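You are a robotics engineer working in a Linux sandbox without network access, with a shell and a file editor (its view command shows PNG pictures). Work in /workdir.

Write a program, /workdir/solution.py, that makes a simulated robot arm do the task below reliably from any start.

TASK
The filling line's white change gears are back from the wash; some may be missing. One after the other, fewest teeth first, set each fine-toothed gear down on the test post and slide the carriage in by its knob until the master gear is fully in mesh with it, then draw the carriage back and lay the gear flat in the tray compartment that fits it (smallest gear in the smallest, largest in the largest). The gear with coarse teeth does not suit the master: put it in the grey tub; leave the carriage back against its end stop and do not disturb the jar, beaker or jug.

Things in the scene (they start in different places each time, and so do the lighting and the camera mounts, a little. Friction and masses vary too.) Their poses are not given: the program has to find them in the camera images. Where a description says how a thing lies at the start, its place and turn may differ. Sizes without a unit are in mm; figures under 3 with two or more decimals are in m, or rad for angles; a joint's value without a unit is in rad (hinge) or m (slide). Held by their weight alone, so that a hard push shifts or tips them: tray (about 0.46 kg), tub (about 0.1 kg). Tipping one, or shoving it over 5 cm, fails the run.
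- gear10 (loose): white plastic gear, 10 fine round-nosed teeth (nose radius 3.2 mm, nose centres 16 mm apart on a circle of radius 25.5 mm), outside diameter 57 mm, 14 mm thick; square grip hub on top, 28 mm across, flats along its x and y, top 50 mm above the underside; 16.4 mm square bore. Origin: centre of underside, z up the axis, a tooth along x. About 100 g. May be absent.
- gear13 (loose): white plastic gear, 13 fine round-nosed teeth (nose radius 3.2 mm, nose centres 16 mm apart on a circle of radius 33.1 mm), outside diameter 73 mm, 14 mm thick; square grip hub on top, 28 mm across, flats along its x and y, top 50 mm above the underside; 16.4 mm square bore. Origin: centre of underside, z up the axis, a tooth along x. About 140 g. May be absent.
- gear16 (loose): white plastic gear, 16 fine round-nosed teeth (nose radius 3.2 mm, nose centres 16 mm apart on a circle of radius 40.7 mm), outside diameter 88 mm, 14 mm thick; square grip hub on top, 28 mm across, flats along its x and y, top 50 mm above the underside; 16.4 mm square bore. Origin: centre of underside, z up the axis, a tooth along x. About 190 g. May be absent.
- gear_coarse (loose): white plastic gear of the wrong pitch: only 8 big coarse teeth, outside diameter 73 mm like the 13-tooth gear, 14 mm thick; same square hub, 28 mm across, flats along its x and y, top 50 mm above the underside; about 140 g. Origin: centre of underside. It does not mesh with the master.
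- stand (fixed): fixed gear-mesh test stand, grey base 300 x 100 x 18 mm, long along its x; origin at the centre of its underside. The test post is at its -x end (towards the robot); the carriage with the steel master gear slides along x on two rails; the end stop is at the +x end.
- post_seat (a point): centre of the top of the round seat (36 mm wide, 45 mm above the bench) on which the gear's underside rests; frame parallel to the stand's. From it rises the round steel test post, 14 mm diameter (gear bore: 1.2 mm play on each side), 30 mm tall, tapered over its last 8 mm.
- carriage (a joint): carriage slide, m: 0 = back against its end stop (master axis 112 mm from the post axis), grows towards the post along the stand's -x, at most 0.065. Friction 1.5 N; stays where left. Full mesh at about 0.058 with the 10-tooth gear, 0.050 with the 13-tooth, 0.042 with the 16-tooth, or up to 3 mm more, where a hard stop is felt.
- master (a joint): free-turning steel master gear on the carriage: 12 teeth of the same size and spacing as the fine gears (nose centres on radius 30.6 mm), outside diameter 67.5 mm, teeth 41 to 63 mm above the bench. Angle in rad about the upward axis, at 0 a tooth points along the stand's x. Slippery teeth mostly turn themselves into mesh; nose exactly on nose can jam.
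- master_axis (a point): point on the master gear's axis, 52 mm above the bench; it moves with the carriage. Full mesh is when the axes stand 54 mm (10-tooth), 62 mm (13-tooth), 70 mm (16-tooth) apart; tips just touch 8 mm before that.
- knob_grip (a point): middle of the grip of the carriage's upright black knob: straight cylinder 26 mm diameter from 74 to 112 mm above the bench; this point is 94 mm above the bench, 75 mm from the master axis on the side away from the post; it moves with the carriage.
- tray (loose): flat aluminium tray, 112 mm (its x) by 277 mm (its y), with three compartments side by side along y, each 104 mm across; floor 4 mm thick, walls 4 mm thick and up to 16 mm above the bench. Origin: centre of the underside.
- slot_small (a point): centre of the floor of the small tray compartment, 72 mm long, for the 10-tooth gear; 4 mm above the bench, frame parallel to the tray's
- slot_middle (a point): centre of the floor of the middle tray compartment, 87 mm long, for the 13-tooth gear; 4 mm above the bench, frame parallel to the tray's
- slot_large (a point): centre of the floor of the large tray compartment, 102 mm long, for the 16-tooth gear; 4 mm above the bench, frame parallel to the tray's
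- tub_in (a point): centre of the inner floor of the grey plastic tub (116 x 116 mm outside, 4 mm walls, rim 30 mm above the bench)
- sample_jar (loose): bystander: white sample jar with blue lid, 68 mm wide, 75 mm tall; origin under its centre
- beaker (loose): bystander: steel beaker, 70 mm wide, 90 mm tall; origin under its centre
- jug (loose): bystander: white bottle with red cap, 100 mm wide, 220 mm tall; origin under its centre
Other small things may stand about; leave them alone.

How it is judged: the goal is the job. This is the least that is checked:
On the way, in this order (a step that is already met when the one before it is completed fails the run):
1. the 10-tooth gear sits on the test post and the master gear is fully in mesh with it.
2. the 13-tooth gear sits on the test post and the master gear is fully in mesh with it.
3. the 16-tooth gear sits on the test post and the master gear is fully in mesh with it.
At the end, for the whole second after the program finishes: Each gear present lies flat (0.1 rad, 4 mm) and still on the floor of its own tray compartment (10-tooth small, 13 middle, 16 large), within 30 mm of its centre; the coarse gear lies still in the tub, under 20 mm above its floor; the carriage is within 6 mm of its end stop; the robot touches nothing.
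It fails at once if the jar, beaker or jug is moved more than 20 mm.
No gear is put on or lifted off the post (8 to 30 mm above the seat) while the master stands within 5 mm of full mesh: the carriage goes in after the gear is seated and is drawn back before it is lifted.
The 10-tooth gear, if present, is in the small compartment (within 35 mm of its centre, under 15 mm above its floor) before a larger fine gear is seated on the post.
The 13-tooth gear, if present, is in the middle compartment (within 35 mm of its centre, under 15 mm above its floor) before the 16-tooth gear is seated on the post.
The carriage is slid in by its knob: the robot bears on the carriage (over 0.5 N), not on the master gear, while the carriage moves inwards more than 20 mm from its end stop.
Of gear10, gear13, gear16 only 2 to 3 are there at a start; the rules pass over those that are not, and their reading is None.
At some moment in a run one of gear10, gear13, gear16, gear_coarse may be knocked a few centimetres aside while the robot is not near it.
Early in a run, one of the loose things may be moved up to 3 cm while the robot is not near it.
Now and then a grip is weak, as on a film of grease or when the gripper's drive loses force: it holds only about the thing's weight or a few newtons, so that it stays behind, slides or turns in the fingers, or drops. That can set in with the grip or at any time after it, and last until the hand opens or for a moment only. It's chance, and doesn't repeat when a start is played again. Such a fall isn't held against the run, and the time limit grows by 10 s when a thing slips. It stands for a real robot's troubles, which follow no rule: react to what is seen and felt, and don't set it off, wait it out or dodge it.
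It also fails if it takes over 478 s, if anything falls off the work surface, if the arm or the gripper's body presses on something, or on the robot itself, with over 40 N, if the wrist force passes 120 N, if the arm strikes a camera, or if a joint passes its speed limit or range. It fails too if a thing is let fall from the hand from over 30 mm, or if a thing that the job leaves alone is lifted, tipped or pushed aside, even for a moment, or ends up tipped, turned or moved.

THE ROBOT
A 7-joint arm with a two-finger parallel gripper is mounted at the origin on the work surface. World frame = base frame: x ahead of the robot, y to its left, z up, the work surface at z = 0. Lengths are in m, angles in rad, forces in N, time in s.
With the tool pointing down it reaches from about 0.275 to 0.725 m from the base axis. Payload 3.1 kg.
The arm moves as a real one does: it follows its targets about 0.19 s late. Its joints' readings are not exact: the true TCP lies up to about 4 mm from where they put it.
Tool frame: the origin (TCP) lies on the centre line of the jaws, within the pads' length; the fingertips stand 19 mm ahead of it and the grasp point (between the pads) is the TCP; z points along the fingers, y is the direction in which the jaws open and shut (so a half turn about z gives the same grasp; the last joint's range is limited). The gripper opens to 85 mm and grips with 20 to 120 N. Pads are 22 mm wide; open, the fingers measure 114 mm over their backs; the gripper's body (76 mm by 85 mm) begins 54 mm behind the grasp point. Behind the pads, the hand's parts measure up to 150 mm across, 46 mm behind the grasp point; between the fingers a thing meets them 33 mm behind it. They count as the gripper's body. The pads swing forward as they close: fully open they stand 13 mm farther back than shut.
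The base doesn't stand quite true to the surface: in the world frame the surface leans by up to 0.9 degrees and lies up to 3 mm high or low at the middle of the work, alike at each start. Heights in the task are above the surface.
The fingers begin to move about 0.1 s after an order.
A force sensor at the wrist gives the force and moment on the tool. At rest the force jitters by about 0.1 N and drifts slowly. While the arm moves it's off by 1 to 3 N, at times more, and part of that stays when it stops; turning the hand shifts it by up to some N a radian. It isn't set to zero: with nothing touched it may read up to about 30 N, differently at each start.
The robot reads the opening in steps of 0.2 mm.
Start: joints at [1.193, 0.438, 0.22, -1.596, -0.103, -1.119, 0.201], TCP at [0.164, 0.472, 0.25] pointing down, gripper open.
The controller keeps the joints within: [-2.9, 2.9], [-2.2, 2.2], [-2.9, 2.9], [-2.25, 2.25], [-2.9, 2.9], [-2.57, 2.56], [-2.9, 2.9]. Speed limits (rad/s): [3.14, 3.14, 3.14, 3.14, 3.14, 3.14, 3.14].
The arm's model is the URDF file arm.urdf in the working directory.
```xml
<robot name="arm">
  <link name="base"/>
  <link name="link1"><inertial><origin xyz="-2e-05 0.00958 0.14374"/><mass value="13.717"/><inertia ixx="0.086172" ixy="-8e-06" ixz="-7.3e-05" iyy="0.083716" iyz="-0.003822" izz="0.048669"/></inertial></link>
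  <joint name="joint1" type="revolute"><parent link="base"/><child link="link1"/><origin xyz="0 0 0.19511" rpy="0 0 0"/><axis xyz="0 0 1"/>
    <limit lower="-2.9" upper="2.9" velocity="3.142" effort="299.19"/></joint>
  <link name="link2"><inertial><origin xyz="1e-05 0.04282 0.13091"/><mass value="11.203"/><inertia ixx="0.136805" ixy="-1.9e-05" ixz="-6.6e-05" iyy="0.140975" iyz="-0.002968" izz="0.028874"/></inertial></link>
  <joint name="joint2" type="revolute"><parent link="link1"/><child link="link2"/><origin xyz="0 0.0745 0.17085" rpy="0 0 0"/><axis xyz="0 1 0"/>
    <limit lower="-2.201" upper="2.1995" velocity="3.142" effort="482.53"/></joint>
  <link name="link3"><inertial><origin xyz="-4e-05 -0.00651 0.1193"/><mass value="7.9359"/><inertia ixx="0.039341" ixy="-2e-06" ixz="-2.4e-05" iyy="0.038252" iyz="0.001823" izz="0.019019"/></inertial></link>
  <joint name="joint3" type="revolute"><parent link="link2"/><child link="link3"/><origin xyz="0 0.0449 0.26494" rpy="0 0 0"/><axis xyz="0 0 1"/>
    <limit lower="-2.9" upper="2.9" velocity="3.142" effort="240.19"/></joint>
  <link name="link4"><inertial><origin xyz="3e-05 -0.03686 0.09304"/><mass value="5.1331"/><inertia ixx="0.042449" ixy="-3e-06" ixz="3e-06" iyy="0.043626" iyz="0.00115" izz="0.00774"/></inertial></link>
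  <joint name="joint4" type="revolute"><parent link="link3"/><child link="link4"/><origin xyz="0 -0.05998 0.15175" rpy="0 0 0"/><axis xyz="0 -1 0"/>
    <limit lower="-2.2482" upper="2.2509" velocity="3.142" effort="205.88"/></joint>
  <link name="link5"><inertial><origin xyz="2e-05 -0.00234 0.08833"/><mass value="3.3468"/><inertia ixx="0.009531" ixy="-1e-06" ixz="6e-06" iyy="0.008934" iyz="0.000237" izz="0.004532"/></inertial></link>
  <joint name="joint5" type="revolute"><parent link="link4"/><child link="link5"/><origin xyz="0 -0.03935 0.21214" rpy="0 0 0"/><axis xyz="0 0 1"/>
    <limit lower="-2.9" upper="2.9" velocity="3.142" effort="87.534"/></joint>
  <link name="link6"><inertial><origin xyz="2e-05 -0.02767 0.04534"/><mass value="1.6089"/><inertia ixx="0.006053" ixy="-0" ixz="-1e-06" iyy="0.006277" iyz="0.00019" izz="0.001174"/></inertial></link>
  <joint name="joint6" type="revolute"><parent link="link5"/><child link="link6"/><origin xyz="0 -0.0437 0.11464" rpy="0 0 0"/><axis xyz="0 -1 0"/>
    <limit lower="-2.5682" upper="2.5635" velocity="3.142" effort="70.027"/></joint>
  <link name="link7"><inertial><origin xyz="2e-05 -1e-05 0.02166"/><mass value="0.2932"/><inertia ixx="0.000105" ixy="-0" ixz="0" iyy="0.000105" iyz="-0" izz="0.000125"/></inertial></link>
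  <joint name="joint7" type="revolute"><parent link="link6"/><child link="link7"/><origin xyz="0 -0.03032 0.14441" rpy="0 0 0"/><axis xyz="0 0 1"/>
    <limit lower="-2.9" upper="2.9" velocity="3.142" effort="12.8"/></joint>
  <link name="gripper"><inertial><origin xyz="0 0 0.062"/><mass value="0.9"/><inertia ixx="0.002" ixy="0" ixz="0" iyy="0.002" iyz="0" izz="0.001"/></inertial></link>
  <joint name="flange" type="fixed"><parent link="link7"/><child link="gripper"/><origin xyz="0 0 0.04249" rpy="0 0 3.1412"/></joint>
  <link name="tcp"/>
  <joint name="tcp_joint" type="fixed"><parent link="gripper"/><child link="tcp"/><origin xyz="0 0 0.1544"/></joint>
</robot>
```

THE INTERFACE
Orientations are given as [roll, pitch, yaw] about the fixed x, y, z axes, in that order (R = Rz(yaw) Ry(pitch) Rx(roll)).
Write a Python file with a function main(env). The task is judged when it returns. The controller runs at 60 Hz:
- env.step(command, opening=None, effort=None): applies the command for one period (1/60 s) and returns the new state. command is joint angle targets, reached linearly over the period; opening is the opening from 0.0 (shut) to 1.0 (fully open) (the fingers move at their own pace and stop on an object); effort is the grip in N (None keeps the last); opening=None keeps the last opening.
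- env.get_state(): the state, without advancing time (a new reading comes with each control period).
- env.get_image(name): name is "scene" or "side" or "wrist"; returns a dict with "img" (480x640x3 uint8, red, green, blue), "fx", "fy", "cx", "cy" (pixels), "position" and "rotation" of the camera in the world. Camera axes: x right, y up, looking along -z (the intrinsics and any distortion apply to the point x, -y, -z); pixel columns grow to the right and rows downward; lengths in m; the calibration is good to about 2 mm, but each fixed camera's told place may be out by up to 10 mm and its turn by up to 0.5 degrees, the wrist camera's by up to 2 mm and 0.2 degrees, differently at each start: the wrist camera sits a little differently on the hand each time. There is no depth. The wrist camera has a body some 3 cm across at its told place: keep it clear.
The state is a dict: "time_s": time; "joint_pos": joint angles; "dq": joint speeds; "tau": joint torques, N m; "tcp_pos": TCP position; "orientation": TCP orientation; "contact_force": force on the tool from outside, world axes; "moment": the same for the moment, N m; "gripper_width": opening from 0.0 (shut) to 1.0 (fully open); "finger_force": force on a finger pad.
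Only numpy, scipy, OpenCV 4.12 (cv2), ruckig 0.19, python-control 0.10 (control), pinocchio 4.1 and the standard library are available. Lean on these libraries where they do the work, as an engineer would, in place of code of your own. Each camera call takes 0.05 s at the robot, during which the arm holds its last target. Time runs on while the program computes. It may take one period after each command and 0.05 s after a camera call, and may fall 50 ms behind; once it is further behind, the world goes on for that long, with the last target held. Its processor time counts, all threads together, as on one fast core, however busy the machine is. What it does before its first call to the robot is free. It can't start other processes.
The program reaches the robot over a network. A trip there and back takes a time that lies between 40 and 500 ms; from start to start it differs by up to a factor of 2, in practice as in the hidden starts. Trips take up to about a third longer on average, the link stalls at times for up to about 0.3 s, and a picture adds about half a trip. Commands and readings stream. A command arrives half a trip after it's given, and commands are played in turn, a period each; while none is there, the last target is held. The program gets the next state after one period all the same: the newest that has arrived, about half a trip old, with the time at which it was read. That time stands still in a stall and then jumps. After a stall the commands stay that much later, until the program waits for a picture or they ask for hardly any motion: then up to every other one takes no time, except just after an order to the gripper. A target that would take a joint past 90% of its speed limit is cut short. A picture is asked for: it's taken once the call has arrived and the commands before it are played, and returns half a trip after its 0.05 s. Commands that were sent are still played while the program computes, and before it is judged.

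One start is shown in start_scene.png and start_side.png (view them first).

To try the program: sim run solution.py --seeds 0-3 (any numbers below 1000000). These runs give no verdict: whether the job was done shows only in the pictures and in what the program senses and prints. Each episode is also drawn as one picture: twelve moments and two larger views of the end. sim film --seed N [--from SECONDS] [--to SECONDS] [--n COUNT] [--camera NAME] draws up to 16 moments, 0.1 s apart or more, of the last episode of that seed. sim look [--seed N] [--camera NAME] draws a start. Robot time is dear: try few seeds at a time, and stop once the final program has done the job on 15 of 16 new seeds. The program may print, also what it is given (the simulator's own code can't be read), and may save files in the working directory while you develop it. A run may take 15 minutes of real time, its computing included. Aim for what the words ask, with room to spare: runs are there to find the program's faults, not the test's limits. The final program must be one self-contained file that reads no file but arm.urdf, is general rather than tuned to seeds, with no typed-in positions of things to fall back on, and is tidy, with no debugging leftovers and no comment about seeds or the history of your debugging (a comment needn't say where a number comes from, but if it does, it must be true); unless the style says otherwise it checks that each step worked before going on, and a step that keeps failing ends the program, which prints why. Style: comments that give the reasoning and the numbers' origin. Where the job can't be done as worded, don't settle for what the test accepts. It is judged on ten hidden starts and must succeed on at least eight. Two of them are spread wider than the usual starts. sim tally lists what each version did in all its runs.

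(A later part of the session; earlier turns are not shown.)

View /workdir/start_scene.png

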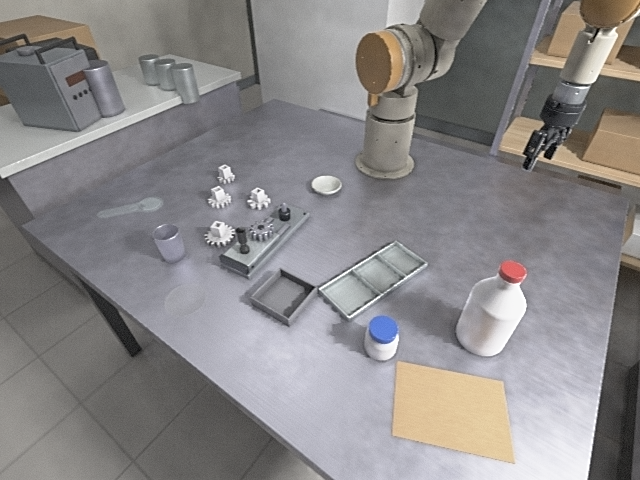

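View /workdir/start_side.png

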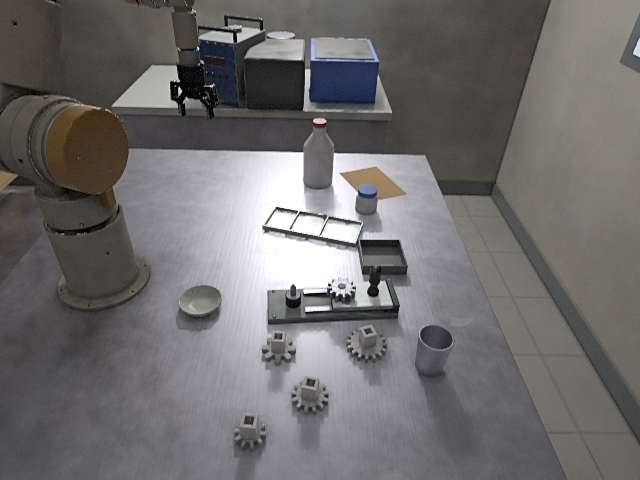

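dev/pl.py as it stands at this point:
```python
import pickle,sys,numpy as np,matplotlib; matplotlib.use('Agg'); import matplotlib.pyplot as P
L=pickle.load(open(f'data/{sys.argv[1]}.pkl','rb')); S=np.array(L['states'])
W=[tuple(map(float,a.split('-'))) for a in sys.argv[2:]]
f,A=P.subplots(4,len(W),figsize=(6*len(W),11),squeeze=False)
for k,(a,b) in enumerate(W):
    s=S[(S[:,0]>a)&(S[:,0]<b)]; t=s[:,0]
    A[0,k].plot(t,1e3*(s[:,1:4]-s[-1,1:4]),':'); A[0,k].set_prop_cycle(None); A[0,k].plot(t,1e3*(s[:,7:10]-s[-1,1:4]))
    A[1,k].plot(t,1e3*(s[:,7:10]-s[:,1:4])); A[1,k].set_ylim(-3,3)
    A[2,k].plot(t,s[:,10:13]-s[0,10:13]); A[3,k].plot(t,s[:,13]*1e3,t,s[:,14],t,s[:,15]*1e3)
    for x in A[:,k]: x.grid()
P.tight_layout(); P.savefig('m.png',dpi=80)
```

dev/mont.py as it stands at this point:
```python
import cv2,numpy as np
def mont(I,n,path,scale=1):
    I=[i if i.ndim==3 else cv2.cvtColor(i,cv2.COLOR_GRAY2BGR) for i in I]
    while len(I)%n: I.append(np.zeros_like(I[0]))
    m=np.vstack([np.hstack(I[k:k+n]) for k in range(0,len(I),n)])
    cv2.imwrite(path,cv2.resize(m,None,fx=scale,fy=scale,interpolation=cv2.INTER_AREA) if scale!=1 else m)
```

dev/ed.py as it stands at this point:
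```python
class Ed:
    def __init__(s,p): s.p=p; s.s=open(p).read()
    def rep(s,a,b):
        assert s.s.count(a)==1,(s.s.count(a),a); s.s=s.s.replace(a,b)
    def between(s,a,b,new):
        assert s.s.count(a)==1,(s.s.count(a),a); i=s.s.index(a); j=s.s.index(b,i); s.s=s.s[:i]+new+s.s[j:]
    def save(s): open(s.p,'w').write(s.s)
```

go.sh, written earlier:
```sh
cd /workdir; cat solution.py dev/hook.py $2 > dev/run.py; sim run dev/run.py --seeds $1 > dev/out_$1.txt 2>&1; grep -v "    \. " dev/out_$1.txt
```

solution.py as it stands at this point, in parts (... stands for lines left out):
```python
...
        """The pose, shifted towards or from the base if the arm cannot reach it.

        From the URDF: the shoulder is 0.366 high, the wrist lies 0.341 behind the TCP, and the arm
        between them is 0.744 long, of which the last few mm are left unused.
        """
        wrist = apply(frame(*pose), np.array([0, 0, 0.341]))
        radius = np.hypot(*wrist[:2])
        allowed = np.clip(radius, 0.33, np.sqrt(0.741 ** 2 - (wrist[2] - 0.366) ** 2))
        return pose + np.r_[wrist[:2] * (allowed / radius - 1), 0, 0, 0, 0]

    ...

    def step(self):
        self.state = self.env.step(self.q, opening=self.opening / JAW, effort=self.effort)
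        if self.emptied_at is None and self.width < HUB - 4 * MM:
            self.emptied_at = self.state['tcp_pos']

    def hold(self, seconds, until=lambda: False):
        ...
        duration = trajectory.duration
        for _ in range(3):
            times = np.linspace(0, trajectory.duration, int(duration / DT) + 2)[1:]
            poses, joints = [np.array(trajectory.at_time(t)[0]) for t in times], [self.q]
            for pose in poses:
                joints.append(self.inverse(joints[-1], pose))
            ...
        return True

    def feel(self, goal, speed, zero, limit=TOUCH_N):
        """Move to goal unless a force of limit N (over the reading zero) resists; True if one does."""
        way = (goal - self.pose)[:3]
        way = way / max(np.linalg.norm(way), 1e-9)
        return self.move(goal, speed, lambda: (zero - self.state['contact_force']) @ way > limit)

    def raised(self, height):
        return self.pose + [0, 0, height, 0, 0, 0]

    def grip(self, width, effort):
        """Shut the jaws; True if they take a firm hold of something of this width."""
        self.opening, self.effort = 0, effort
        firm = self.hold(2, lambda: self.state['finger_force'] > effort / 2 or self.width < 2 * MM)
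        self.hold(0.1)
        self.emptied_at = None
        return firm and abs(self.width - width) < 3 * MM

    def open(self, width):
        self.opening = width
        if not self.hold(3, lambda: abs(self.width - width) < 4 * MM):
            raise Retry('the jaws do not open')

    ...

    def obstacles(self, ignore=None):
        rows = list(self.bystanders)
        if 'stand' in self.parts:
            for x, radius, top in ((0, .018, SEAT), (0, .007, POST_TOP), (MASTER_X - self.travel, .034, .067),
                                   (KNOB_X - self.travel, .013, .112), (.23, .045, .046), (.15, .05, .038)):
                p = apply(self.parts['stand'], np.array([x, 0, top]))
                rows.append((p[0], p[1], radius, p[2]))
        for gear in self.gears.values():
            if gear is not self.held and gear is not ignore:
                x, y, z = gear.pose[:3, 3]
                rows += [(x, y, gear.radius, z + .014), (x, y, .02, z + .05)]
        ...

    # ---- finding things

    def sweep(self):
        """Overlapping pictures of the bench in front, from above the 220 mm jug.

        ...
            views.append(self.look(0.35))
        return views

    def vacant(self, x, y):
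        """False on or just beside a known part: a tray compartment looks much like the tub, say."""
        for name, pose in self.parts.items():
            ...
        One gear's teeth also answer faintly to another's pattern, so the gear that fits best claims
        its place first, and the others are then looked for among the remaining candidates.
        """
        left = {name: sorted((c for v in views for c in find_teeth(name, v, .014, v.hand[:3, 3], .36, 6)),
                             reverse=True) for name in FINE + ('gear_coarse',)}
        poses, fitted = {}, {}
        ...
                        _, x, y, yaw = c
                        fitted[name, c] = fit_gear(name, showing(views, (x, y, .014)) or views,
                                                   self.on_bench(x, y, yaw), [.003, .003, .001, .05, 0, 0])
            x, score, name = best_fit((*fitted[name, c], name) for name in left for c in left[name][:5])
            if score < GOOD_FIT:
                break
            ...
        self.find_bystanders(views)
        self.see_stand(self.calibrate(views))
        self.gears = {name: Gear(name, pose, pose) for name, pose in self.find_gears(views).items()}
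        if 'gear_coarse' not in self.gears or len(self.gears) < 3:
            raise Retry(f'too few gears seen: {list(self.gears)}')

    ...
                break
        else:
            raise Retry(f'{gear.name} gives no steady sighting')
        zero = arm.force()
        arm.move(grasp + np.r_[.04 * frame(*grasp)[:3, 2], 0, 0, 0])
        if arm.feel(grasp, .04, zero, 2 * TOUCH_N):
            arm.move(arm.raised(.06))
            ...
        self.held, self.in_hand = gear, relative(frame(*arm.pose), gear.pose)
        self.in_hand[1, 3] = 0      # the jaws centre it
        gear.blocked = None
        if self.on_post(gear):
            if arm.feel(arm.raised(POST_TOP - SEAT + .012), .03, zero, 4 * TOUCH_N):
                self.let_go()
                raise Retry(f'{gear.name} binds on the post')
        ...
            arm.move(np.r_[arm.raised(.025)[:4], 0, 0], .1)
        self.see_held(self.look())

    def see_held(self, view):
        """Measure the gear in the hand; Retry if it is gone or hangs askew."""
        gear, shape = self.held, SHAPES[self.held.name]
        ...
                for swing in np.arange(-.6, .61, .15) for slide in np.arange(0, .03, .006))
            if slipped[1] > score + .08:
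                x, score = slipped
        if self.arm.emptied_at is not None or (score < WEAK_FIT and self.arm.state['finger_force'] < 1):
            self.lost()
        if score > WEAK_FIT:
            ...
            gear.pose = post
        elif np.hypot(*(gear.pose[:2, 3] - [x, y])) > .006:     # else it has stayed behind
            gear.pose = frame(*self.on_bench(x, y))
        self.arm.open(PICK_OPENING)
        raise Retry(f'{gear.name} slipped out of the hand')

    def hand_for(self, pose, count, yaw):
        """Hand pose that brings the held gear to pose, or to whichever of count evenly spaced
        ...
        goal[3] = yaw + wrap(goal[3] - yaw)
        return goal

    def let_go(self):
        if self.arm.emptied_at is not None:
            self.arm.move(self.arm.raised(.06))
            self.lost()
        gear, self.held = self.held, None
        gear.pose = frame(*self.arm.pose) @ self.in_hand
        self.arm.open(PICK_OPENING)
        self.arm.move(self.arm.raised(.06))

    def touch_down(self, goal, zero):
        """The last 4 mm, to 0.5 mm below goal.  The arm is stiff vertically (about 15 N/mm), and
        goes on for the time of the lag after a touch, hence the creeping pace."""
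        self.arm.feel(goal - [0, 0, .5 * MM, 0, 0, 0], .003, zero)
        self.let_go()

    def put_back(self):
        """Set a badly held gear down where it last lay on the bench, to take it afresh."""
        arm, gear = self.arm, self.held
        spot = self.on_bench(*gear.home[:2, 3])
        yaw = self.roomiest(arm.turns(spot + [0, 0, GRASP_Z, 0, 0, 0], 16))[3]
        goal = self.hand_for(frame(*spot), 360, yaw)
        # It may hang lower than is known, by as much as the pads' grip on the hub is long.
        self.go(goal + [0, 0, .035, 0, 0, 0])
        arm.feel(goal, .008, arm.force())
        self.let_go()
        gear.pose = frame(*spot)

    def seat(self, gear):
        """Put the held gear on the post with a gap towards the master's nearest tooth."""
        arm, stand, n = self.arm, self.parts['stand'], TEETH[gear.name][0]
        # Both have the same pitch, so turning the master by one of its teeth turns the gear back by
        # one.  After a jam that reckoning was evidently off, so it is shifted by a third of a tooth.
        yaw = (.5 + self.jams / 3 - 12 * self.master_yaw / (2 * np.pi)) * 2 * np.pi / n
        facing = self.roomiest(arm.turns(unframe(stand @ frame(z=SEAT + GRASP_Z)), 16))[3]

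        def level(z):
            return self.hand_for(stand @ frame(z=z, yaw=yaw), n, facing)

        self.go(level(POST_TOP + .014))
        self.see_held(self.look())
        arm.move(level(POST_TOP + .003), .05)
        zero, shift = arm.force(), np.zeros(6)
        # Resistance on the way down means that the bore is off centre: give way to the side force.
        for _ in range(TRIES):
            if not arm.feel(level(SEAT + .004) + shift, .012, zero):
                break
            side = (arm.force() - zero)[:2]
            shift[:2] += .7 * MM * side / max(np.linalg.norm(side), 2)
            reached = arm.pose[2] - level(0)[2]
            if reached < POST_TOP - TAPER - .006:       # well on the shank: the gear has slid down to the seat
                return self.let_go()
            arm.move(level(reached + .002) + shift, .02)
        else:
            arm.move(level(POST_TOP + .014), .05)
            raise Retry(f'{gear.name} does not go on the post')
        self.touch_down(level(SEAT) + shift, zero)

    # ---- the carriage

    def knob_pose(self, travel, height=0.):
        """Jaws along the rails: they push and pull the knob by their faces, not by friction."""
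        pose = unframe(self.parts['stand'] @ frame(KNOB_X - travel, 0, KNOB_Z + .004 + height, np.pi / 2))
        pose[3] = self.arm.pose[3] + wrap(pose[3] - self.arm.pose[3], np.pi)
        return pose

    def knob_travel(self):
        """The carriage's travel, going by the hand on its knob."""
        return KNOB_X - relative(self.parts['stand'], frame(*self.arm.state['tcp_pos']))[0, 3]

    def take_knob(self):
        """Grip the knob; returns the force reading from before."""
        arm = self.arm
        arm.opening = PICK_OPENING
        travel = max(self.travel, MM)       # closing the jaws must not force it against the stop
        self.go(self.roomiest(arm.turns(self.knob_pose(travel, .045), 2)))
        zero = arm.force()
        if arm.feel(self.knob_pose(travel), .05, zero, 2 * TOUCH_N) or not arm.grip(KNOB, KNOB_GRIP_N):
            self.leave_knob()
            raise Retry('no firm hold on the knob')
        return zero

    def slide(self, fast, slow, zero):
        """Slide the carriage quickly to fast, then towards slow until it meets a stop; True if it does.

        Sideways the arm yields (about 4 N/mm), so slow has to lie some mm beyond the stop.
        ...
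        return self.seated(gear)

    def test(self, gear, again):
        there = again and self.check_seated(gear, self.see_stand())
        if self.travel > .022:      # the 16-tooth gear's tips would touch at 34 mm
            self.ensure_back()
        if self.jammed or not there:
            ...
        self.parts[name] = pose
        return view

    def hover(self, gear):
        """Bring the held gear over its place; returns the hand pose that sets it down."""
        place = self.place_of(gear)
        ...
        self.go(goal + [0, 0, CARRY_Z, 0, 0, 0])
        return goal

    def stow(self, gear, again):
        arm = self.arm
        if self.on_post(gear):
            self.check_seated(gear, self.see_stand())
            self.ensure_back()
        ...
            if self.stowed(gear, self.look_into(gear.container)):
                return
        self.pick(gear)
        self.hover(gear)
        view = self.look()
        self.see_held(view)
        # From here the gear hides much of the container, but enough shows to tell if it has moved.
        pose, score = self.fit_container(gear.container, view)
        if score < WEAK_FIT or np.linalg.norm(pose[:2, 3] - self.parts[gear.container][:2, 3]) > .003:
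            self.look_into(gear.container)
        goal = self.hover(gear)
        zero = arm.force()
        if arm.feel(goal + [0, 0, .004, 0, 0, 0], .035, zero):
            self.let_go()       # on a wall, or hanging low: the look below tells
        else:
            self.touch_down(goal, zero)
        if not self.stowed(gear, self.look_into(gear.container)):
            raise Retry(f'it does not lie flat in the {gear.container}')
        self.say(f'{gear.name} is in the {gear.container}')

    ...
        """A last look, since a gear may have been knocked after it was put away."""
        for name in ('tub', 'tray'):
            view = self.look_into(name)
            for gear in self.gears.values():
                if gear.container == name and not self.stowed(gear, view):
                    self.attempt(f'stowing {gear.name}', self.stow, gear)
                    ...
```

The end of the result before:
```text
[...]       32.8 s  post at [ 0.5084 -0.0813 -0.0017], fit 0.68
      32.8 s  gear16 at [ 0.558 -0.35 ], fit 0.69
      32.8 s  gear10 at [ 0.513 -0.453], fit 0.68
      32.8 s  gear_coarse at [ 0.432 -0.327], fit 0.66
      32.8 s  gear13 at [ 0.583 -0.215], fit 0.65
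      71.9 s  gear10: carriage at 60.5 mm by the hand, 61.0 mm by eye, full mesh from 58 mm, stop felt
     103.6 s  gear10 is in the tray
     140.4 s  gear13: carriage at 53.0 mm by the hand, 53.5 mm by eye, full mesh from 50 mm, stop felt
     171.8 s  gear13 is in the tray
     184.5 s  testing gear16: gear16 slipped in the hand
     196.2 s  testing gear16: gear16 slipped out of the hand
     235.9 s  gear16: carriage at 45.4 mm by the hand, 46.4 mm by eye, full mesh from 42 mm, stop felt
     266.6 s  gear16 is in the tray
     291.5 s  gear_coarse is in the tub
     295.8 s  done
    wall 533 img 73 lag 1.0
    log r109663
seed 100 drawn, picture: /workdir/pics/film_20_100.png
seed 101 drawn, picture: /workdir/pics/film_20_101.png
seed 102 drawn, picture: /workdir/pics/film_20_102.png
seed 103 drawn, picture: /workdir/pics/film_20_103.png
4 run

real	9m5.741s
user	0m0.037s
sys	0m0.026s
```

```bash
cd /workdir/dev; awk '/^seed 101/,/^seed 102/' out_100-103.txt | sed -n '/gear13 is in/,$p' | head -30; awk '/^seed 103/,/log/' out_100-103.txt | sed -n '/gear13 is in/,/gear16: carr/p'; grep -h "fit_cont" out_100-103.txt | head -50; grep -h "feel slide" out_100-103.txt
```

```bash
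cd /workdir/dev; python pl.py r113263 156-175 && cp m.png a.png; python pl.py r109663 178-198 && python -c "
import cv2,numpy as np
cv2.imwrite('m2.png',np.hstack([cv2.imread('a.png'),cv2.imread('m.png')]))"; python - <<'E'
import pickle;from mont import *
I=[]
for n,a,b in [('r113263',159,177),('r109663',182,200)]:
    L=pickle.load(open(f'data/{n}.pkl','rb'))
    J=[v['shot']['img'][100:420,150:560,::-1] for v in L['views'] if a<v['t']<b][:3]; I+=J+[J[0]*0]*(3-len(J))
mont(I,3,'m.png')
E
```

View /workdir/dev/m.png

View /workdir/dev/m2.png

```text
     153.4 s  gear13 is in the tray
     157.2 s      . see_gear gear_coarse True [651.5, -277.6, -2.1, -148.5, 2.8, 8.3] sc 0.57 v34
     162.2 s      . held [-0.0, 0.0, -38.0, -0.0, -0.0][-3.2, 0.0, -65.2, -0.0, -0.6] sc 0.62 v35 w 27.5
     162.2 s  stowing gear_coarse: gear_coarse slipped in the hand
     170.9 s      . feel put_back True short 2.8 [-2.4  1.8 15.7]
     172.5 s  stowing gear_coarse: gear_coarse slipped out of the hand
     174.2 s      . see_gear gear_coarse True [646.4, -276.6, -2.3, -148.4, 2.7, 8.2] sc 0.53 v36
     179.2 s      . held [0.0, 0.0, -38.0, 0.0, -0.0][-0.1, 0.2, -38.3, -0.7, 0.6] sc 0.52 v37 w 27.3
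     184.3 s      . held [-0.1, 0.2, -38.3, -0.7, 0.6][-0.1, 0.1, -38.4, -1.2, -1.5] sc 0.66 v38 w 27.3
     184.3 s      . fit_container tub[-0.9, 1.3, 1.2, 4.4] sc 0.56 v38
     189.1 s      . feel touch_down True short 2.6 [-2.1  0.2 13.6]
     192.5 s      . fit_container tub[0.3, 1.0, 0.8, 6.3] sc 0.65 v39
     192.5 s      . see_gear gear_coarse True [618.5, 164.0, 3.1, 55.4, 3.0, 8.0] sc 0.65 v39
     192.5 s      . stowed True [0.4, -1.7, 0.8, -11.9, 10.0, -1.2]
     192.5 s  gear_coarse is in the tub
     193.8 s      . fit_container tub[-0.1, 0.0, -0.1, -0.7] sc 0.65 v40
     193.8 s      . see_gear gear_coarse True [618.5, 163.9, 3.0, 55.7, 3.1, 8.1] sc 0.64 v40
     193.8 s      . stowed True [0.5, -1.8, 0.9, -10.9, 14.9, -1.1]
     196.1 s      . fit_container tray[-0.1, -0.0, 0.1, -0.3] sc 0.71 v41
     196.1 s      . see_gear gear10 True [446.1, 410.2, 4.5, -2820.7, 2.4, 8.9] sc 0.71 v41
     196.1 s      . stowed True [0.5, 0.2, -1.4, -792.4, -2.3, -2.9]
     196.1 s      . see_gear gear13 True [522.0, 373.3, 4.4, -2429.1, 3.6, 7.8] sc 0.76 v41
     196.1 s      . stowed True [-0.4, 1.3, 0.6, -401.6, -0.8, 11.3]
     196.1 s  done
    wall 357 img 35 lag 0.825
    log r113263
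seed 102: ran (271.26 s, 9.1 s of it while the program computed)
seed 101 drawn, picture: /workdir/pics/film_20_101.png
seed 102 drawn, picture: /workdir/pics/film_20_102.png
     171.8 s  gear13 is in the tray
     176.1 s      . see_gear gear16 True [576.8, -403.2, -3.0, 815.7, 2.4, 8.6] sc 0.80 v33
     178.3 s      . see_gear gear16 True [577.1, -403.4, -3.8, 814.5, 3.6, 7.6] sc 0.76 v34
     184.5 s      . held [-0.0, 0.0, -38.0, 0.0, 0.0][0.0, 0.2, -63.2, 0.5, -4.2] sc 0.71 v35 w 27.7
     184.5 s  testing gear16: gear16 slipped in the hand
     194.3 s      . feel put_back True short 4.2 [-2.2  3.  20.4]
     196.2 s  testing gear16: gear16 slipped out of the hand
     199.5 s      . see_carriage 0.3 sc 0.71 v36
     199.5 s      . see_gear gear16 False [577.1, -403.4, -3.8, 814.5, 3.6, 7.6] sc 0.00 v36
     202.8 s      . see_gear gear16 True [574.5, -401.1, -4.0, 805.8, 1.9, 8.3] sc 0.65 v37
     208.7 s      . held [0.0, 0.0, -38.0, 0.0, 0.0][-0.0, 0.1, -38.2, 0.0, -3.0] sc 0.54 v38 w 27.3
     212.6 s      . held [-0.0, 0.1, -38.2, 0.0, -3.0][0.1, 0.1, -37.8, 0.0, -2.4] sc 0.53 v39 w 27.3
     219.8 s      . feel touch_down True short 0.7 [-1.9  1.2 11.6]
     224.3 s      . see_carriage 0.3 sc 0.69 v40
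     224.3 s      . see_gear gear16 True [0.8, -0.1, 45.7, 1340.6, 0.1, -0.4] sc 0.75 v40
     234.6 s      . feel slide True short 4.5 [ 1.9  3.3 28.6]
     235.9 s      . see_carriage 46.4 sc 0.47 v41
     235.9 s  gear16: carriage at 45.4 mm by the hand, 46.4 mm by eye, full mesh from 42 mm, stop felt
      80.6 s      . fit_container tray[0.1, 0.1, 0.2, 0.9] sc 0.73 v21
      89.7 s      . fit_container tray[-0.3, -0.0, -0.2, 2.2] sc 0.79 v22
     142.4 s      . fit_container tray[-0.5, -0.1, 1.1, -3.6] sc 0.74 v31
     151.6 s      . fit_container tray[0.0, -0.0, -0.0, 0.3] sc 0.79 v32
     203.4 s      . fit_container tray[-1.1, -0.3, 0.3, -3.6] sc 0.74 v41
     212.9 s      . fit_container tray[-0.0, -0.0, -0.1, -0.4] sc 0.81 v42
     226.2 s      . fit_container tub[0.9, 3.5, 0.6, 0.9] sc 0.50 v45
     229.1 s      . fit_container tub[0.9, 3.5, -0.3, -0.0] sc 0.63 v46
     239.9 s      . fit_container tub[-0.0, -0.0, -0.1, -1.6] sc 0.69 v47
     241.1 s      . fit_container tub[0.0, -0.0, 0.1, 0.8] sc 0.65 v48
     243.5 s      . fit_container tray[-0.0, -0.0, 0.0, -0.4] sc 0.81 v49
      84.0 s      . fit_container tray[-1.0, -0.5, 0.5, 1.4] sc 0.76 v22
      92.2 s      . fit_container tray[-1.0, -0.4, 0.6, 0.8] sc 0.70 v23
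     144.1 s      . fit_container tray[-0.3, -0.5, 1.0, 0.0] sc 0.64 v32
     153.4 s      . fit_container tray[0.0, 0.0, -0.0, 0.1] sc 0.71 v33
     184.3 s      . fit_container tub[-0.9, 1.3, 1.2, 4.4] sc 0.56 v38
     192.5 s      . fit_container tub[0.3, 1.0, 0.8, 6.3] sc 0.65 v39
     193.8 s      . fit_container tub[-0.1, 0.0, -0.1, -0.7] sc 0.65 v40
     196.1 s      . fit_container tray[-0.1, -0.0, 0.1, -0.3] sc 0.71 v41
      90.8 s      . fit_container tray[0.3, -0.3, 0.4, 2.6] sc 0.73 v21
     101.2 s      . fit_container tray[0.2, -0.5, -0.2, 3.0] sc 0.78 v22
     157.3 s      . fit_container tray[-0.5, -0.1, 1.0, -4.3] sc 0.72 v31
     166.6 s      . fit_container tray[-0.0, 0.0, -0.0, 0.0] sc 0.78 v32
     224.4 s      . fit_container tray[-1.1, -0.4, 0.6, -1.4] sc 0.72 v41
     234.8 s      . fit_container tray[0.0, 0.0, -0.1, 0.1] sc 0.80 v42
     250.5 s      . fit_container tub[1.6, -5.5, 0.6, 3.8] sc 0.58 v45
     253.3 s      . fit_container tub[1.8, -0.3, -0.1, -0.9] sc 0.68 v46
     264.6 s      . fit_container tub[0.1, 0.0, 0.1, -1.9] sc 0.72 v47
     266.1 s      . fit_container tub[-0.0, 0.0, -0.1, 0.6] sc 0.73 v48
     269.1 s      . fit_container tray[-0.0, 0.0, 0.0, -0.1] sc 0.80 v49
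      93.3 s      . fit_container tray[0.4, -0.2, 0.2, 2.4] sc 0.62 v21
     103.6 s      . fit_container tray[-0.0, -0.3, 0.3, 4.8] sc 0.64 v22
     161.9 s      . fit_container tray[-0.9, -0.3, 1.0, -1.7] sc 0.61 v31
     171.8 s      . fit_container tray[-0.4, -0.0, 0.2, -2.8] sc 0.66 v32
     257.0 s      . fit_container tray[-0.6, -0.8, 0.6, 4.4] sc 0.67 v45
     266.6 s      . fit_container tray[0.2, 0.0, -0.1, 3.1] sc 0.67 v46
     281.6 s      . fit_container tub[-0.2, 0.4, 0.5, 5.1] sc 0.71 v49
     291.5 s      . fit_container tub[-0.1, 0.2, 0.2, 3.6] sc 0.68 v50
     293.1 s      . fit_container tub[0.0, 0.1, 0.4, 1.6] sc 0.66 v51
     295.8 s      . fit_container tray[-0.3, -0.0, 0.1, -2.1] sc 0.68 v52
      60.8 s      . feel slide True short 5.7 [ 4.3 14.2 26.7]
      64.9 s      . feel slide True short 2.5 [-11.    2.4  18.8]
     122.5 s      . feel slide True short 4.8 [ 1.8  3.2 31.5]
     126.4 s      . feel slide True short 2.4 [-13.3  -4.7  20.9]
     183.5 s      . feel slide True short 4.7 [ 3.   4.6 29.1]
     187.3 s      . feel slide True short 2.5 [-11.7  -2.6  17.4]
      63.9 s      . feel slide True short 5.5 [ 1.6  2.4 25.1]
      67.9 s      . feel slide True short 2.5 [-13.1  14.9  11.6]
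     124.1 s      . feel slide True short 4.7 [ 1.9  2.  26.2]
     127.8 s      . feel slide True short 2.5 [-12.8  12.1  14.4]
      68.8 s      . feel slide True short 6.6 [ 3.1 18.6 32.1]
      73.2 s      . feel slide True short 2.5 [-10.8   1.7  22.3]
     135.2 s      . feel slide True short 6.8 [ 3.6 17.4 35.4]
     139.5 s      . feel slide True short 2.5 [-11.1   2.5  25.8]
     202.2 s      . feel slide True short 6.5 [ 4.7 17.6 37.8]
     206.3 s      . feel slide True short 2.5 [-11.    6.   25.1]
      70.7 s      . feel slide True short 5.4 [ 2.1  4.9 26.1]
      75.3 s      . feel slide True short 2.4 [-12.5   1.6   6.2]
     139.2 s      . feel slide True short 4.9 [ 2.2  6.5 26.2]
     143.6 s      . feel slide True short 2.4 [-12.9   5.6  18.3]
     234.6 s      . feel slide True short 4.5 [ 1.9  3.3 28.6]
     238.8 s      . feel slide True short 2.4 [-12.7   2.5  19.2]
```

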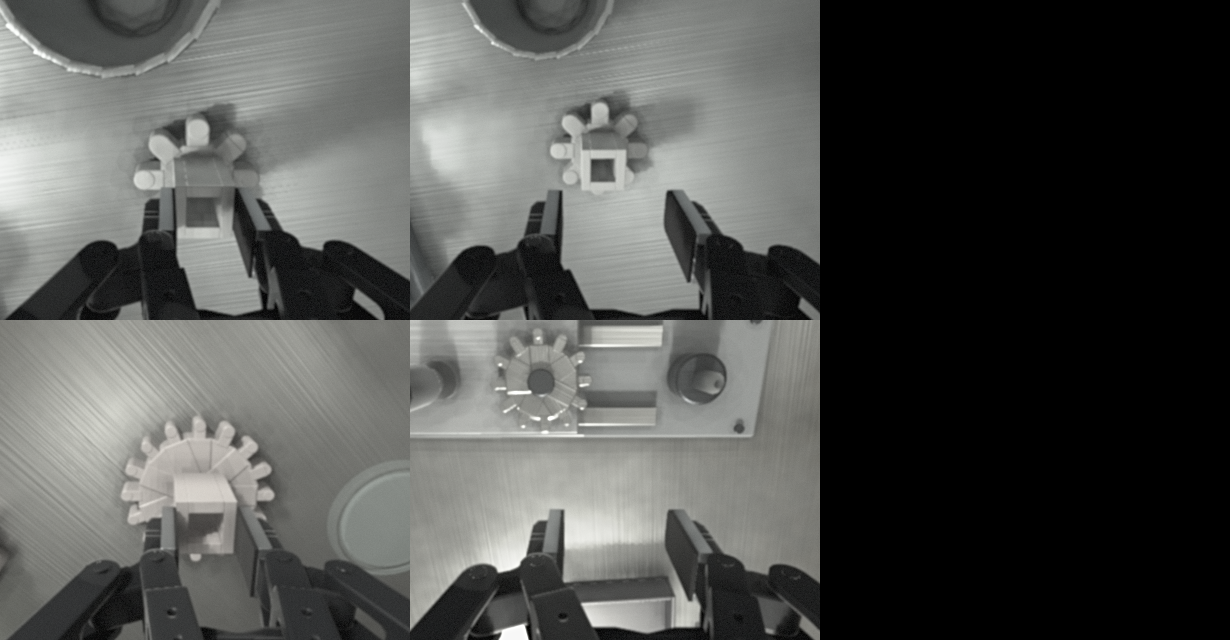

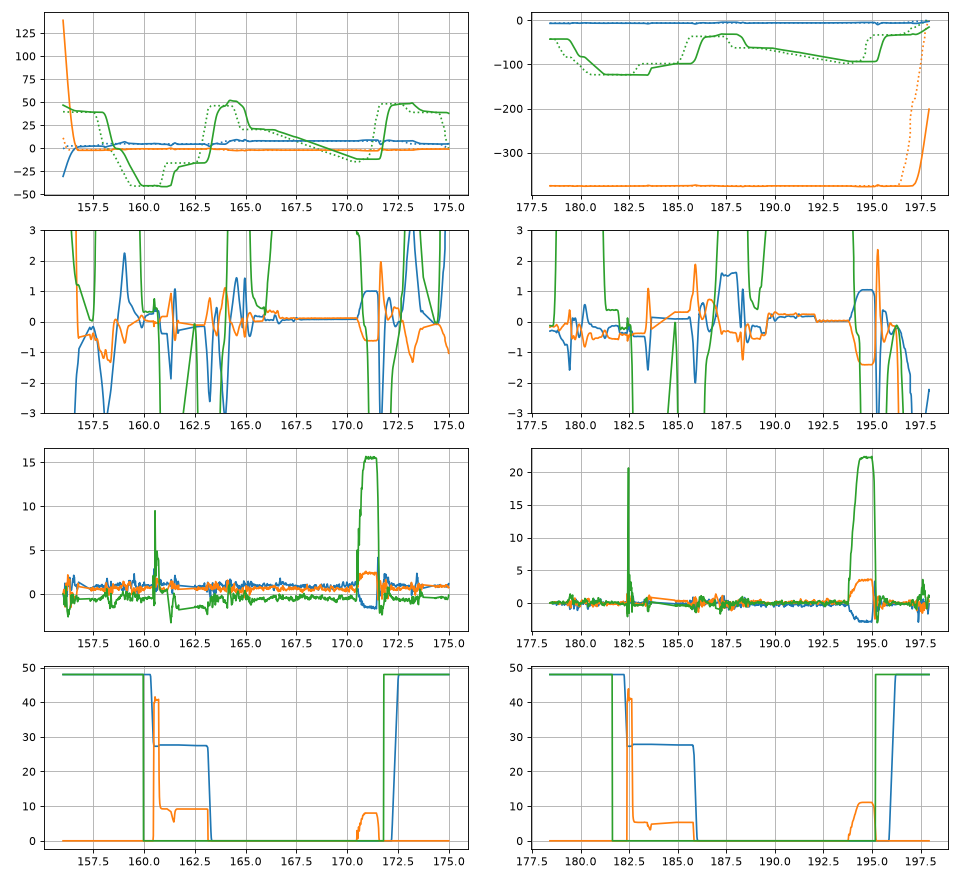

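```bash
cd /workdir; python - <<'E'
import sys; sys.path.insert(0,'dev')
from ed import *
e=Ed('solution.py')
# arm
e.rep("        if self.emptied_at is None and self.width < HUB - 4 * MM:\n","        if self.emptied_at is None and self.opening == 0 and self.width < KNOB - 4 * MM:\n")
e.rep('''        self.hold(0.1)
        self.emptied_at = None
        return firm and abs''','''        self.hold(0.1)
        return self.firm() and abs''')
e.rep("        firm = self.hold(2, lambda: self.state['finger_force'] > effort / 2 or self.width < 2 * MM)","        self.hold(2, lambda: self.firm() or self.emptied_at is not None)")
e.rep("    def grip(self, width, effort):","    def firm(self):\n        return self.state['finger_force'] > self.effort / 2\n\n    def grip(self, width, effort):")
e.rep("        self.opening = width\n        if not","        self.opening, self.emptied_at = width, None\n        if not")
e.rep('''"""Move to goal unless a force of limit N (over the reading zero) resists; True if one does."""''','''"""Move to goal; stop with True if limit N (over the reading zero) resist or the jaws run empty."""''')
e.rep("lambda: (zero - self.state['contact_force']) @ way > limit)","lambda: (self.emptied_at is not None\n                                               or (zero - self.state['contact_force']) @ way > limit))")
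e.rep("np.clip(radius, 0.33,","np.clip(radius, 0.345,")
e.rep("between them is 0.744 long, of which the last few mm are left unused.","between them spans 0.335 (elbow at its limit) to 0.744.  The last few mm are left unused.")
e.rep("poses, joints = [np.array(trajectory.at_time(t)[0]) for t in times], [self.q]","poses, joints = [self.within_reach(np.array(trajectory.at_time(t)[0])) for t in times], [self.q]")
# obstacles
e.between("        if 'stand' in self.parts:\n            for x, radius","        for gear in self.gears.values():\n            if gear is not self.held",'''        stand = [(0, 0, .018, SEAT), (0, 0, .007, POST_TOP), (MASTER_X - self.travel, 0, .034, .067),
                 (KNOB_X - self.travel, 0, .013, .112), (.05, 0, .04, .026), (.11, 0, .045, .038),
                 (.165, 0, .045, .038), (.22, 0, .045, .046)]
        tub = [(x * MM, y * MM, .012, .03) for x, y, _, _ in rect(-56, 56, -56, 56, (3, 3))]
        for name, cylinders in (('stand', stand), ('tub', tub)):
            for x, y, radius, top in cylinders:
                x, y, top = apply(self.parts[name], np.array([x, y, top]))
                rows.append((x, y, radius, top))
''')
# survey
e.between("    def sweep(self):","    def vacant(",'''    def sweep(self, side=1):
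        """Overlapping pictures of the bench in front, from above the 220 mm jug.

        The camera is turned to one side (1 or -1), so that its wider angle spans the arm's reach.
        """
        self.arm.move(np.r_[self.arm.pose[:2], .33, self.arm.pose[3:]])
        self.arm.opening = JAW
        views = []
        for b in np.linspace(.9, -.9, 6) * np.copysign(1, self.arm.pose[1]):
            self.arm.move(np.array([.54 * np.cos(b), .54 * np.sin(b), .33, b + side * np.pi / 2, 0, 0]), 0.4)
            views.append(self.look(0.35))
        return views

''')
e.between("        left = {name: sorted(","            x, score, name = best_fit(",'''        left = {name: sorted(((*c, k) for k, v in enumerate(views)
                              for c in find_teeth(name, v, .014, v.hand[:3, 3], .36, 6)), reverse=True)
                for name in FINE + ('gear_coarse',)}
        poses, fitted = {}, {}
        while any(left.values()):
            for name, candidates in left.items():
                for c in candidates[:6]:
                    if (name, c) not in fitted:     # in its own picture only: gears can move between pictures
                        _, x, y, yaw, k = c
                        fitted[name, c] = fit_gear(name, [views[k]], self.on_bench(x, y, yaw), [.003, .003, .001, .05, 0, 0])
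''')
e.rep("for c in left[name][:5])","for c in left[name][:6])")
e.rep('''        if 'gear_coarse' not in self.gears or len''','''        if len(self.gears) < 4:     # a gear passed over cannot be made up for: look again, from the other side
            self.gears.update({name: Gear(name, pose, pose) for name, pose in self.find_gears(self.sweep(-1)).items()})
        if 'gear_coarse' not in self.gears or len''')
# pick
e.rep("        zero = arm.force()\n        arm.move(grasp + np.r_","        if np.abs(arm.within_reach(grasp) - grasp).max() > 3 * MM:\n            raise Failure(f'{gear.name} lies out of reach')\n        zero = arm.force()\n        arm.move(grasp + np.r_")
e.between("        if self.on_post(gear):\n            if arm.feel(arm.raised","    def see_held(",'''        if not self.on_post(gear):
            arm.move(np.r_[arm.raised(.025)[:4], 0, 0], .1)
        elif arm.feel(arm.raised(POST_TOP - SEAT + .012), .03, zero, 4 * TOUCH_N) and arm.emptied_at is None:
            raise Retry(f'{gear.name} binds on the post')
        self.see_held(self.look())
        if not arm.firm():
            raise Retry(f'the grip on {gear.name} has gone weak')

''')
e.rep("        if self.arm.emptied_at is not None or (score < WEAK_FIT and self.arm.state['finger_force'] < 1):","        if self.arm.emptied_at is not None or (score < WEAK_FIT and not self.arm.firm()):")
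e.between("    def let_go(self):","    # ---- the carriage",'''    def let_go(self):
        if self.arm.emptied_at is not None:
            self.lost()
        gear, self.held = self.held, None
        gear.pose = frame(*self.arm.pose) @ self.in_hand
        self.arm.open(PICK_OPENING)
        self.arm.move(self.arm.raised(.06))

    def lower(self, goal, speed, zero):
        """Lower the held gear to 4 mm above goal; True if it meets something on the way.

        Were it to fall out early, the jaws would shut and come down on its hub faster than the link
        can stop them.  So they first halt where the fingertips just reach a fallen gear's hub.
        """
        overlap = .05 + self.in_hand[2, 3] + .019       # of the pads on the hub
        for height, pace in ((overlap - .003, max(speed, .03)), (.004, speed)):
            stage = goal + [0, 0, max(height, .004), 0, 0, 0]
            if stage[2] < self.arm.pose[2] and self.arm.feel(stage, pace, zero):
                if self.arm.emptied_at is not None:
                    self.lost()
                return True
        return False

    def touch_down(self, goal, zero):
        """The last 4 mm, to 0.5 mm below goal.  The arm is stiff vertically (about 15 N/mm), and
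        goes on for the time of the lag after a touch, hence the creeping pace."""
        self.arm.feel(goal - [0, 0, .5 * MM, 0, 0, 0], .003, zero)

    def set_down(self, goal, speed):
        """Lower the held gear until it rests, on its floor or sooner, and let go."""
        zero = self.arm.force()
        if not self.lower(goal, speed, zero):
            self.touch_down(goal, zero)
        self.let_go()

    def hover(self, spot):
        """Bring the held gear over spot; returns the hand pose that sets it down there."""
        yaw = self.roomiest(self.arm.turns(unframe(spot @ frame(z=GRASP_Z)), 16))[3]
        goal = self.hand_for(spot, 360, yaw)
        self.go(goal + [0, 0, CARRY_Z, 0, 0, 0])
        return goal

    def put_back(self):
        """Set a badly held gear down, to take it afresh: on the post, its place or the spot it came
        from if it hangs over one of these, or else where it last lay on the bench."""
        arm, gear = self.arm, self.held
        if arm.emptied_at is not None:
            self.lost()
        now = frame(*arm.pose) @ self.in_hand
        spots = [self.parts['stand'] @ frame(z=SEAT)] * gear.fits_post + [self.place_of(gear), gear.pose]
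        below = [spot for spot in spots if np.linalg.norm((spot - now)[:2, 3]) < .008]
        goal = self.hand_for(below[0], 360, arm.pose[3]) if below else self.hover(gear.home)
        arm.move(np.r_[goal[:2], max(goal[2], arm.pose[2]), goal[3:]], .05)
        self.set_down(goal, .015)

    def seat(self, gear):
        """Put the held gear on the post with a gap towards the master's nearest tooth."""
        arm, stand, n = self.arm, self.parts['stand'], TEETH[gear.name][0]
        # Both have the same pitch, so turning the master by one of its teeth turns the gear back by
        # one.  After a jam that reckoning was evidently off, so it is shifted by a third of a tooth.
        yaw = (.5 + self.jams / 3 - 12 * self.master_yaw / (2 * np.pi)) * 2 * np.pi / n
        seat = stand @ frame(z=SEAT, yaw=yaw)
        facing = self.roomiest(arm.turns(unframe(seat @ frame(z=GRASP_Z)), 16))[3]
        above = np.array([0, 0, POST_TOP - SEAT + .014, 0, 0, 0])
        self.go(self.hand_for(seat, n, facing) + above)
        self.see_held(self.look())
        goal, zero = self.hand_for(seat, n, facing), arm.force()
        arm.move(np.r_[goal[:2], max(arm.pose[2], goal[2] + above[2]), goal[3:]], .05)
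        for _ in range(TRIES):
            if not self.lower(goal, .015, zero):
                self.touch_down(goal, zero)
                return self.let_go()
            if arm.pose[2] - goal[2] < POST_TOP - SEAT - TAPER - .006:
                return self.let_go()        # well on the shank: it has slid down in the jaws, or will drop home
            # Held up on the taper, so the bore is off centre: give way to the side force.
            side = (arm.force() - zero)[:2]
            goal[:2] += .7 * MM * side / max(np.linalg.norm(side), 2)
            arm.move(np.r_[goal[:2], arm.pose[2] + .002, goal[3:]], .02)
        arm.move(goal + above, .05)
        self.set_down(self.hover(gear.home), .03)
        raise Retry(f'{gear.name} does not go on the post')

''')
e.rep("[self.parts['stand'] @ frame(z=SEAT)] * gear.fits_post + [self.place_of(gear), gear.pose]","[self.parts['stand'] @ frame(z=SEAT), self.place_of(gear), gear.pose]")
e.between("    def hover(self, gear):","    def stow(","")
e.rep("        self.hover(gear)\n        view","        self.hover(self.place_of(gear))\n        view")
e.between("        goal = self.hover(gear)\n","        if not self.stowed(gear, self.look_into(gear.container)):\n            raise","        self.set_down(self.hover(self.place_of(gear)), .035)\n")
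e.rep("    def stow(self, gear, again):\n        arm = self.arm\n","    def stow(self, gear, again):\n")
e.rep('''        self.arm.open(PICK_OPENING)
        raise Retry(f'{gear.name} slipped out''','''        self.arm.open(PICK_OPENING)
        self.arm.move(self.arm.raised(.04))
        raise Retry(f'{gear.name} slipped out''')
e.rep("        there = again and self.check_seated(gear, self.see_stand())\n","        view = self.see_stand() if again else None\n        there = again and self.on_post(gear) and self.check_seated(gear, view)\n")
e.save()
E
cat > dev/inj.py <<'E'

# fault injection: the jaws flick open, unknown to the job
_main = main
class Faulty:
    def __init__(s, env): s.env = env; s.wait = None; s.left = 0
    def get_state(s): return s.env.get_state()
    def get_image(s, n): return s.env.get_image(n)
    def step(s, q, opening=None, effort=None):
        if s.wait is not None:
            s.wait -= 1
            if s.wait <= 0: s.wait = None; s.left = 12; print('   >>> DROP', np.round(s.env.get_state()['tcp_pos'], 3))
        if s.left: s.left -= 1; opening = .37
        return s.env.step(q, opening=opening, effort=effort)
def main(env):
    F = Faulty(env); rng = np.random.default_rng(int(abs(env.get_state()['contact_force'][0]) * 1e4)); n = [0]
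    lo = Job.lower
    def g(self, *a):
        n[0] += 1
        if n[0] in (1, 3, 4): F.wait = int(rng.uniform(1, 70))
        return lo(self, *a)
    Job.lower = g
    se = Job.seat; m = [0]
    def seat(self, gear):
        m[0] += 1
        if m[0] >= 2 and self.jams == 0: self.master_yaw += np.pi / 12; print('   >>> NOSE ON NOSE')
        se(self, gear)
    Job.seat = seat
    su = Job.survey
    def survey(self, a):
        su(self, a); print('   >>> DRAW BACK'); self.ensure_back()
    Job.survey = survey
    _main(F)
E
time bash dev/go.sh 18,11,15 dev/inj.py
```

```text
seed 18: ran (278.53 s, 13.29 s of it while the program computed)
  peaks (forces smoothed over 0.04 s; joint_speed as a share of its limit): {'wrist_N': 31.5, 'joint_speed': 0.61}
  printed:
      16.9 s  stand at [0.511 0.013], fit 0.58
      16.9 s  tray at [0.473 0.36 ], fit 0.60
      16.9 s  tub at [0.631 0.2  ], fit 0.56
      16.9 s  bystanders (x, y, radius, top): [[0.55, 0.51, 0.07, 0.23], [0.55, 0.55, 0.07, 0.23], [0.72, 0.33, 0.05, 0.08], [0.72, 0.34, 0.05, 0.08], [0.75, -0.19, 0.06, 0.1], [0.67, 0.32, 0.06, 0.1]]
      33.3 s  post at [ 5.105e-01  1.590e-02 -1.000e-04], fit 0.65
      33.3 s  gear13 at [ 0.486 -0.194], fit 0.79
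      33.3 s  gear_coarse at [ 0.411 -0.322], fit 0.74
      33.3 s  gear10 at [ 0.52  -0.296], fit 0.71
      53.0 s  gear10 at [ 0.519 -0.299], fit 0.82
      53.0 s  gear13 at [ 0.485 -0.196], fit 0.81
      53.0 s  gear_coarse at [ 0.409 -0.324], fit 0.77
      53.0 s  gear16 at [0.644 0.056], fit 0.47
       >>> DRAW BACK
       >>> DROP [0.511 0.016 0.127]
       >>> DROP [0.511 0.016 0.112]
       >>> DROP [0.51  0.016 0.115]
      87.9 s  testing gear10: gear10 slipped out of the hand
     102.4 s  gear10: carriage at 60.1 mm by the hand, 59.6 mm by eye, full mesh from 58 mm, stop felt
     135.1 s  gear10 is in the tray
       >>> NOSE ON NOSE
     171.7 s  gear13: carriage at 53.1 mm by the hand, 52.7 mm by eye, full mesh from 50 mm, stop felt
     190.7 s  stowing gear13: gear13 slipped in the hand
     232.6 s  gear13 is in the tray
     235.8 s  searching for gear16
     264.3 s  gear13 at [0.461 0.368], fit 0.83
     264.3 s  gear10 at [0.382 0.401], fit 0.77
     264.3 s  gear_coarse at [ 0.411 -0.322], fit 0.74
     275.6 s  stopped: gear16 is nowhere to be seen with its hub up
    wall 478 img 75 lag 1.0667
    log r111167
seed 11: ran (122.52 s, 4.47 s of it while the program computed)
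  peaks (forces smoothed over 0.04 s; joint_speed as a share of its limit): {'wrist_N': 34.61, 'joint_speed': 0.58}
  printed:
      15.0 s  stand at [ 0.515 -0.118], fit 0.53
      15.0 s  tray at [0.545 0.319], fit 0.55
      15.0 s  tub at [0.552 0.119], fit 0.54
      15.0 s  bystanders (x, y, radius, top): [[0.41, 0.55, 0.07, 0.23], [0.42, 0.59, 0.07, 0.23], [0.7, 0.37, 0.05, 0.08], [0.71, -0.28, 0.06, 0.1]]
      28.9 s  post at [ 0.5157 -0.1144 -0.0024], fit 0.62
      28.9 s  gear16 at [ 0.462 -0.249], fit 0.83
      28.9 s  gear_coarse at [ 0.363 -0.325], fit 0.73
      28.9 s  gear13 at [ 0.565 -0.294], fit 0.72
      28.9 s  gear10 at [ 0.465 -0.434], fit 0.70
       >>> DRAW BACK
       >>> DROP [ 0.517 -0.115  0.124]
       >>> DROP [ 0.516 -0.114  0.109]
       >>> DROP [ 0.515 -0.114  0.113]
      68.9 s  testing gear10: gear10 slipped out of the hand
      74.1 s  searching for gear10
      82.1 s  gear10 at [ 0.484 -0.194  0.033], leaning 0.03
      90.6 s  testing gear10: no firm hold on the hub (jaws at 5 mm)
     101.3 s  testing gear10: no firm hold on the hub (jaws at 0 mm)
     110.9 s  testing gear10: no firm hold on the hub (jaws at 9 mm)
     120.9 s  testing gear10: no firm hold on the hub (jaws at 4 mm)
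     120.9 s  stopped: testing gear10 failed 5 times
    wall 208 img 27 lag 0.8500000000000001
    log r109294
seed 15: ran (269.76 s, 10.22 s of it while the program computed)
  peaks (forces smoothed over 0.04 s; joint_speed as a share of its limit): {'wrist_N': 32.66, 'joint_speed': 0.6}
  printed:
      14.6 s  stand at [0.486 0.017], fit 0.60
      14.6 s  tray at [0.465 0.402], fit 0.68
      14.6 s  tub at [0.637 0.263], fit 0.55
      14.6 s  bystanders (x, y, radius, top): [[0.5, 0.56, 0.07, 0.23], [0.51, 0.57, 0.07, 0.23], [0.76, 0.32, 0.05, 0.08], [0.76, 0.31, 0.05, 0.08], [0.65, 0.6, 0.06, 0.1], [0.63, 0.6, 0.06, 0.1]]
      29.7 s  post at [ 4.88e-01  1.95e-02 -4.00e-04], fit 0.65
      29.7 s  gear13 at [ 0.585 -0.368], fit 0.67
      29.7 s  gear_coarse at [ 0.371 -0.232], fit 0.67
      29.7 s  gear16 at [ 0.489 -0.504], fit 0.65
      46.4 s  gear_coarse at [ 0.465 -0.29 ], fit 0.77
      46.4 s  gear16 at [ 0.488 -0.507], fit 0.67
      46.4 s  gear13 at [ 0.584 -0.37 ], fit 0.66
       >>> DRAW BACK
       >>> DROP [0.49  0.02  0.115]
       >>> DROP [0.49  0.02  0.111]
       >>> DROP [0.49  0.02  0.116]
      80.5 s  testing gear13: gear13 slipped out of the hand
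      93.4 s  gear13: carriage at 53.3 mm by the hand, 54.9 mm by eye, full mesh from 50 mm, stop felt
     122.4 s  gear13 is in the tray
       >>> NOSE ON NOSE
     155.9 s  gear16: carriage at 37.1 mm by the hand, 37.3 mm by eye, full mesh from 42 mm, stop felt
     160.1 s  testing gear16: the teeth did not go fully into mesh
     193.7 s  gear16: carriage at 45.3 mm by the hand, 45.8 mm by eye, full mesh from 42 mm, stop felt
     209.2 s  stowing gear16: gear16 slipped in the hand
     240.5 s  gear16 is in the tray
     263.9 s  gear_coarse is in the tub
     267.7 s  done
    wall 470 img 50 lag 0.7833
    log r109955
seed 11 drawn, picture: /workdir/pics/film_23_11.png
seed 15 drawn, picture: /workdir/pics/film_23_15.png
seed 18 drawn, picture: /workdir/pics/film_23_18.png
3 run

real	8m7.868s
user	0m0.030s
sys	0m0.012s
```

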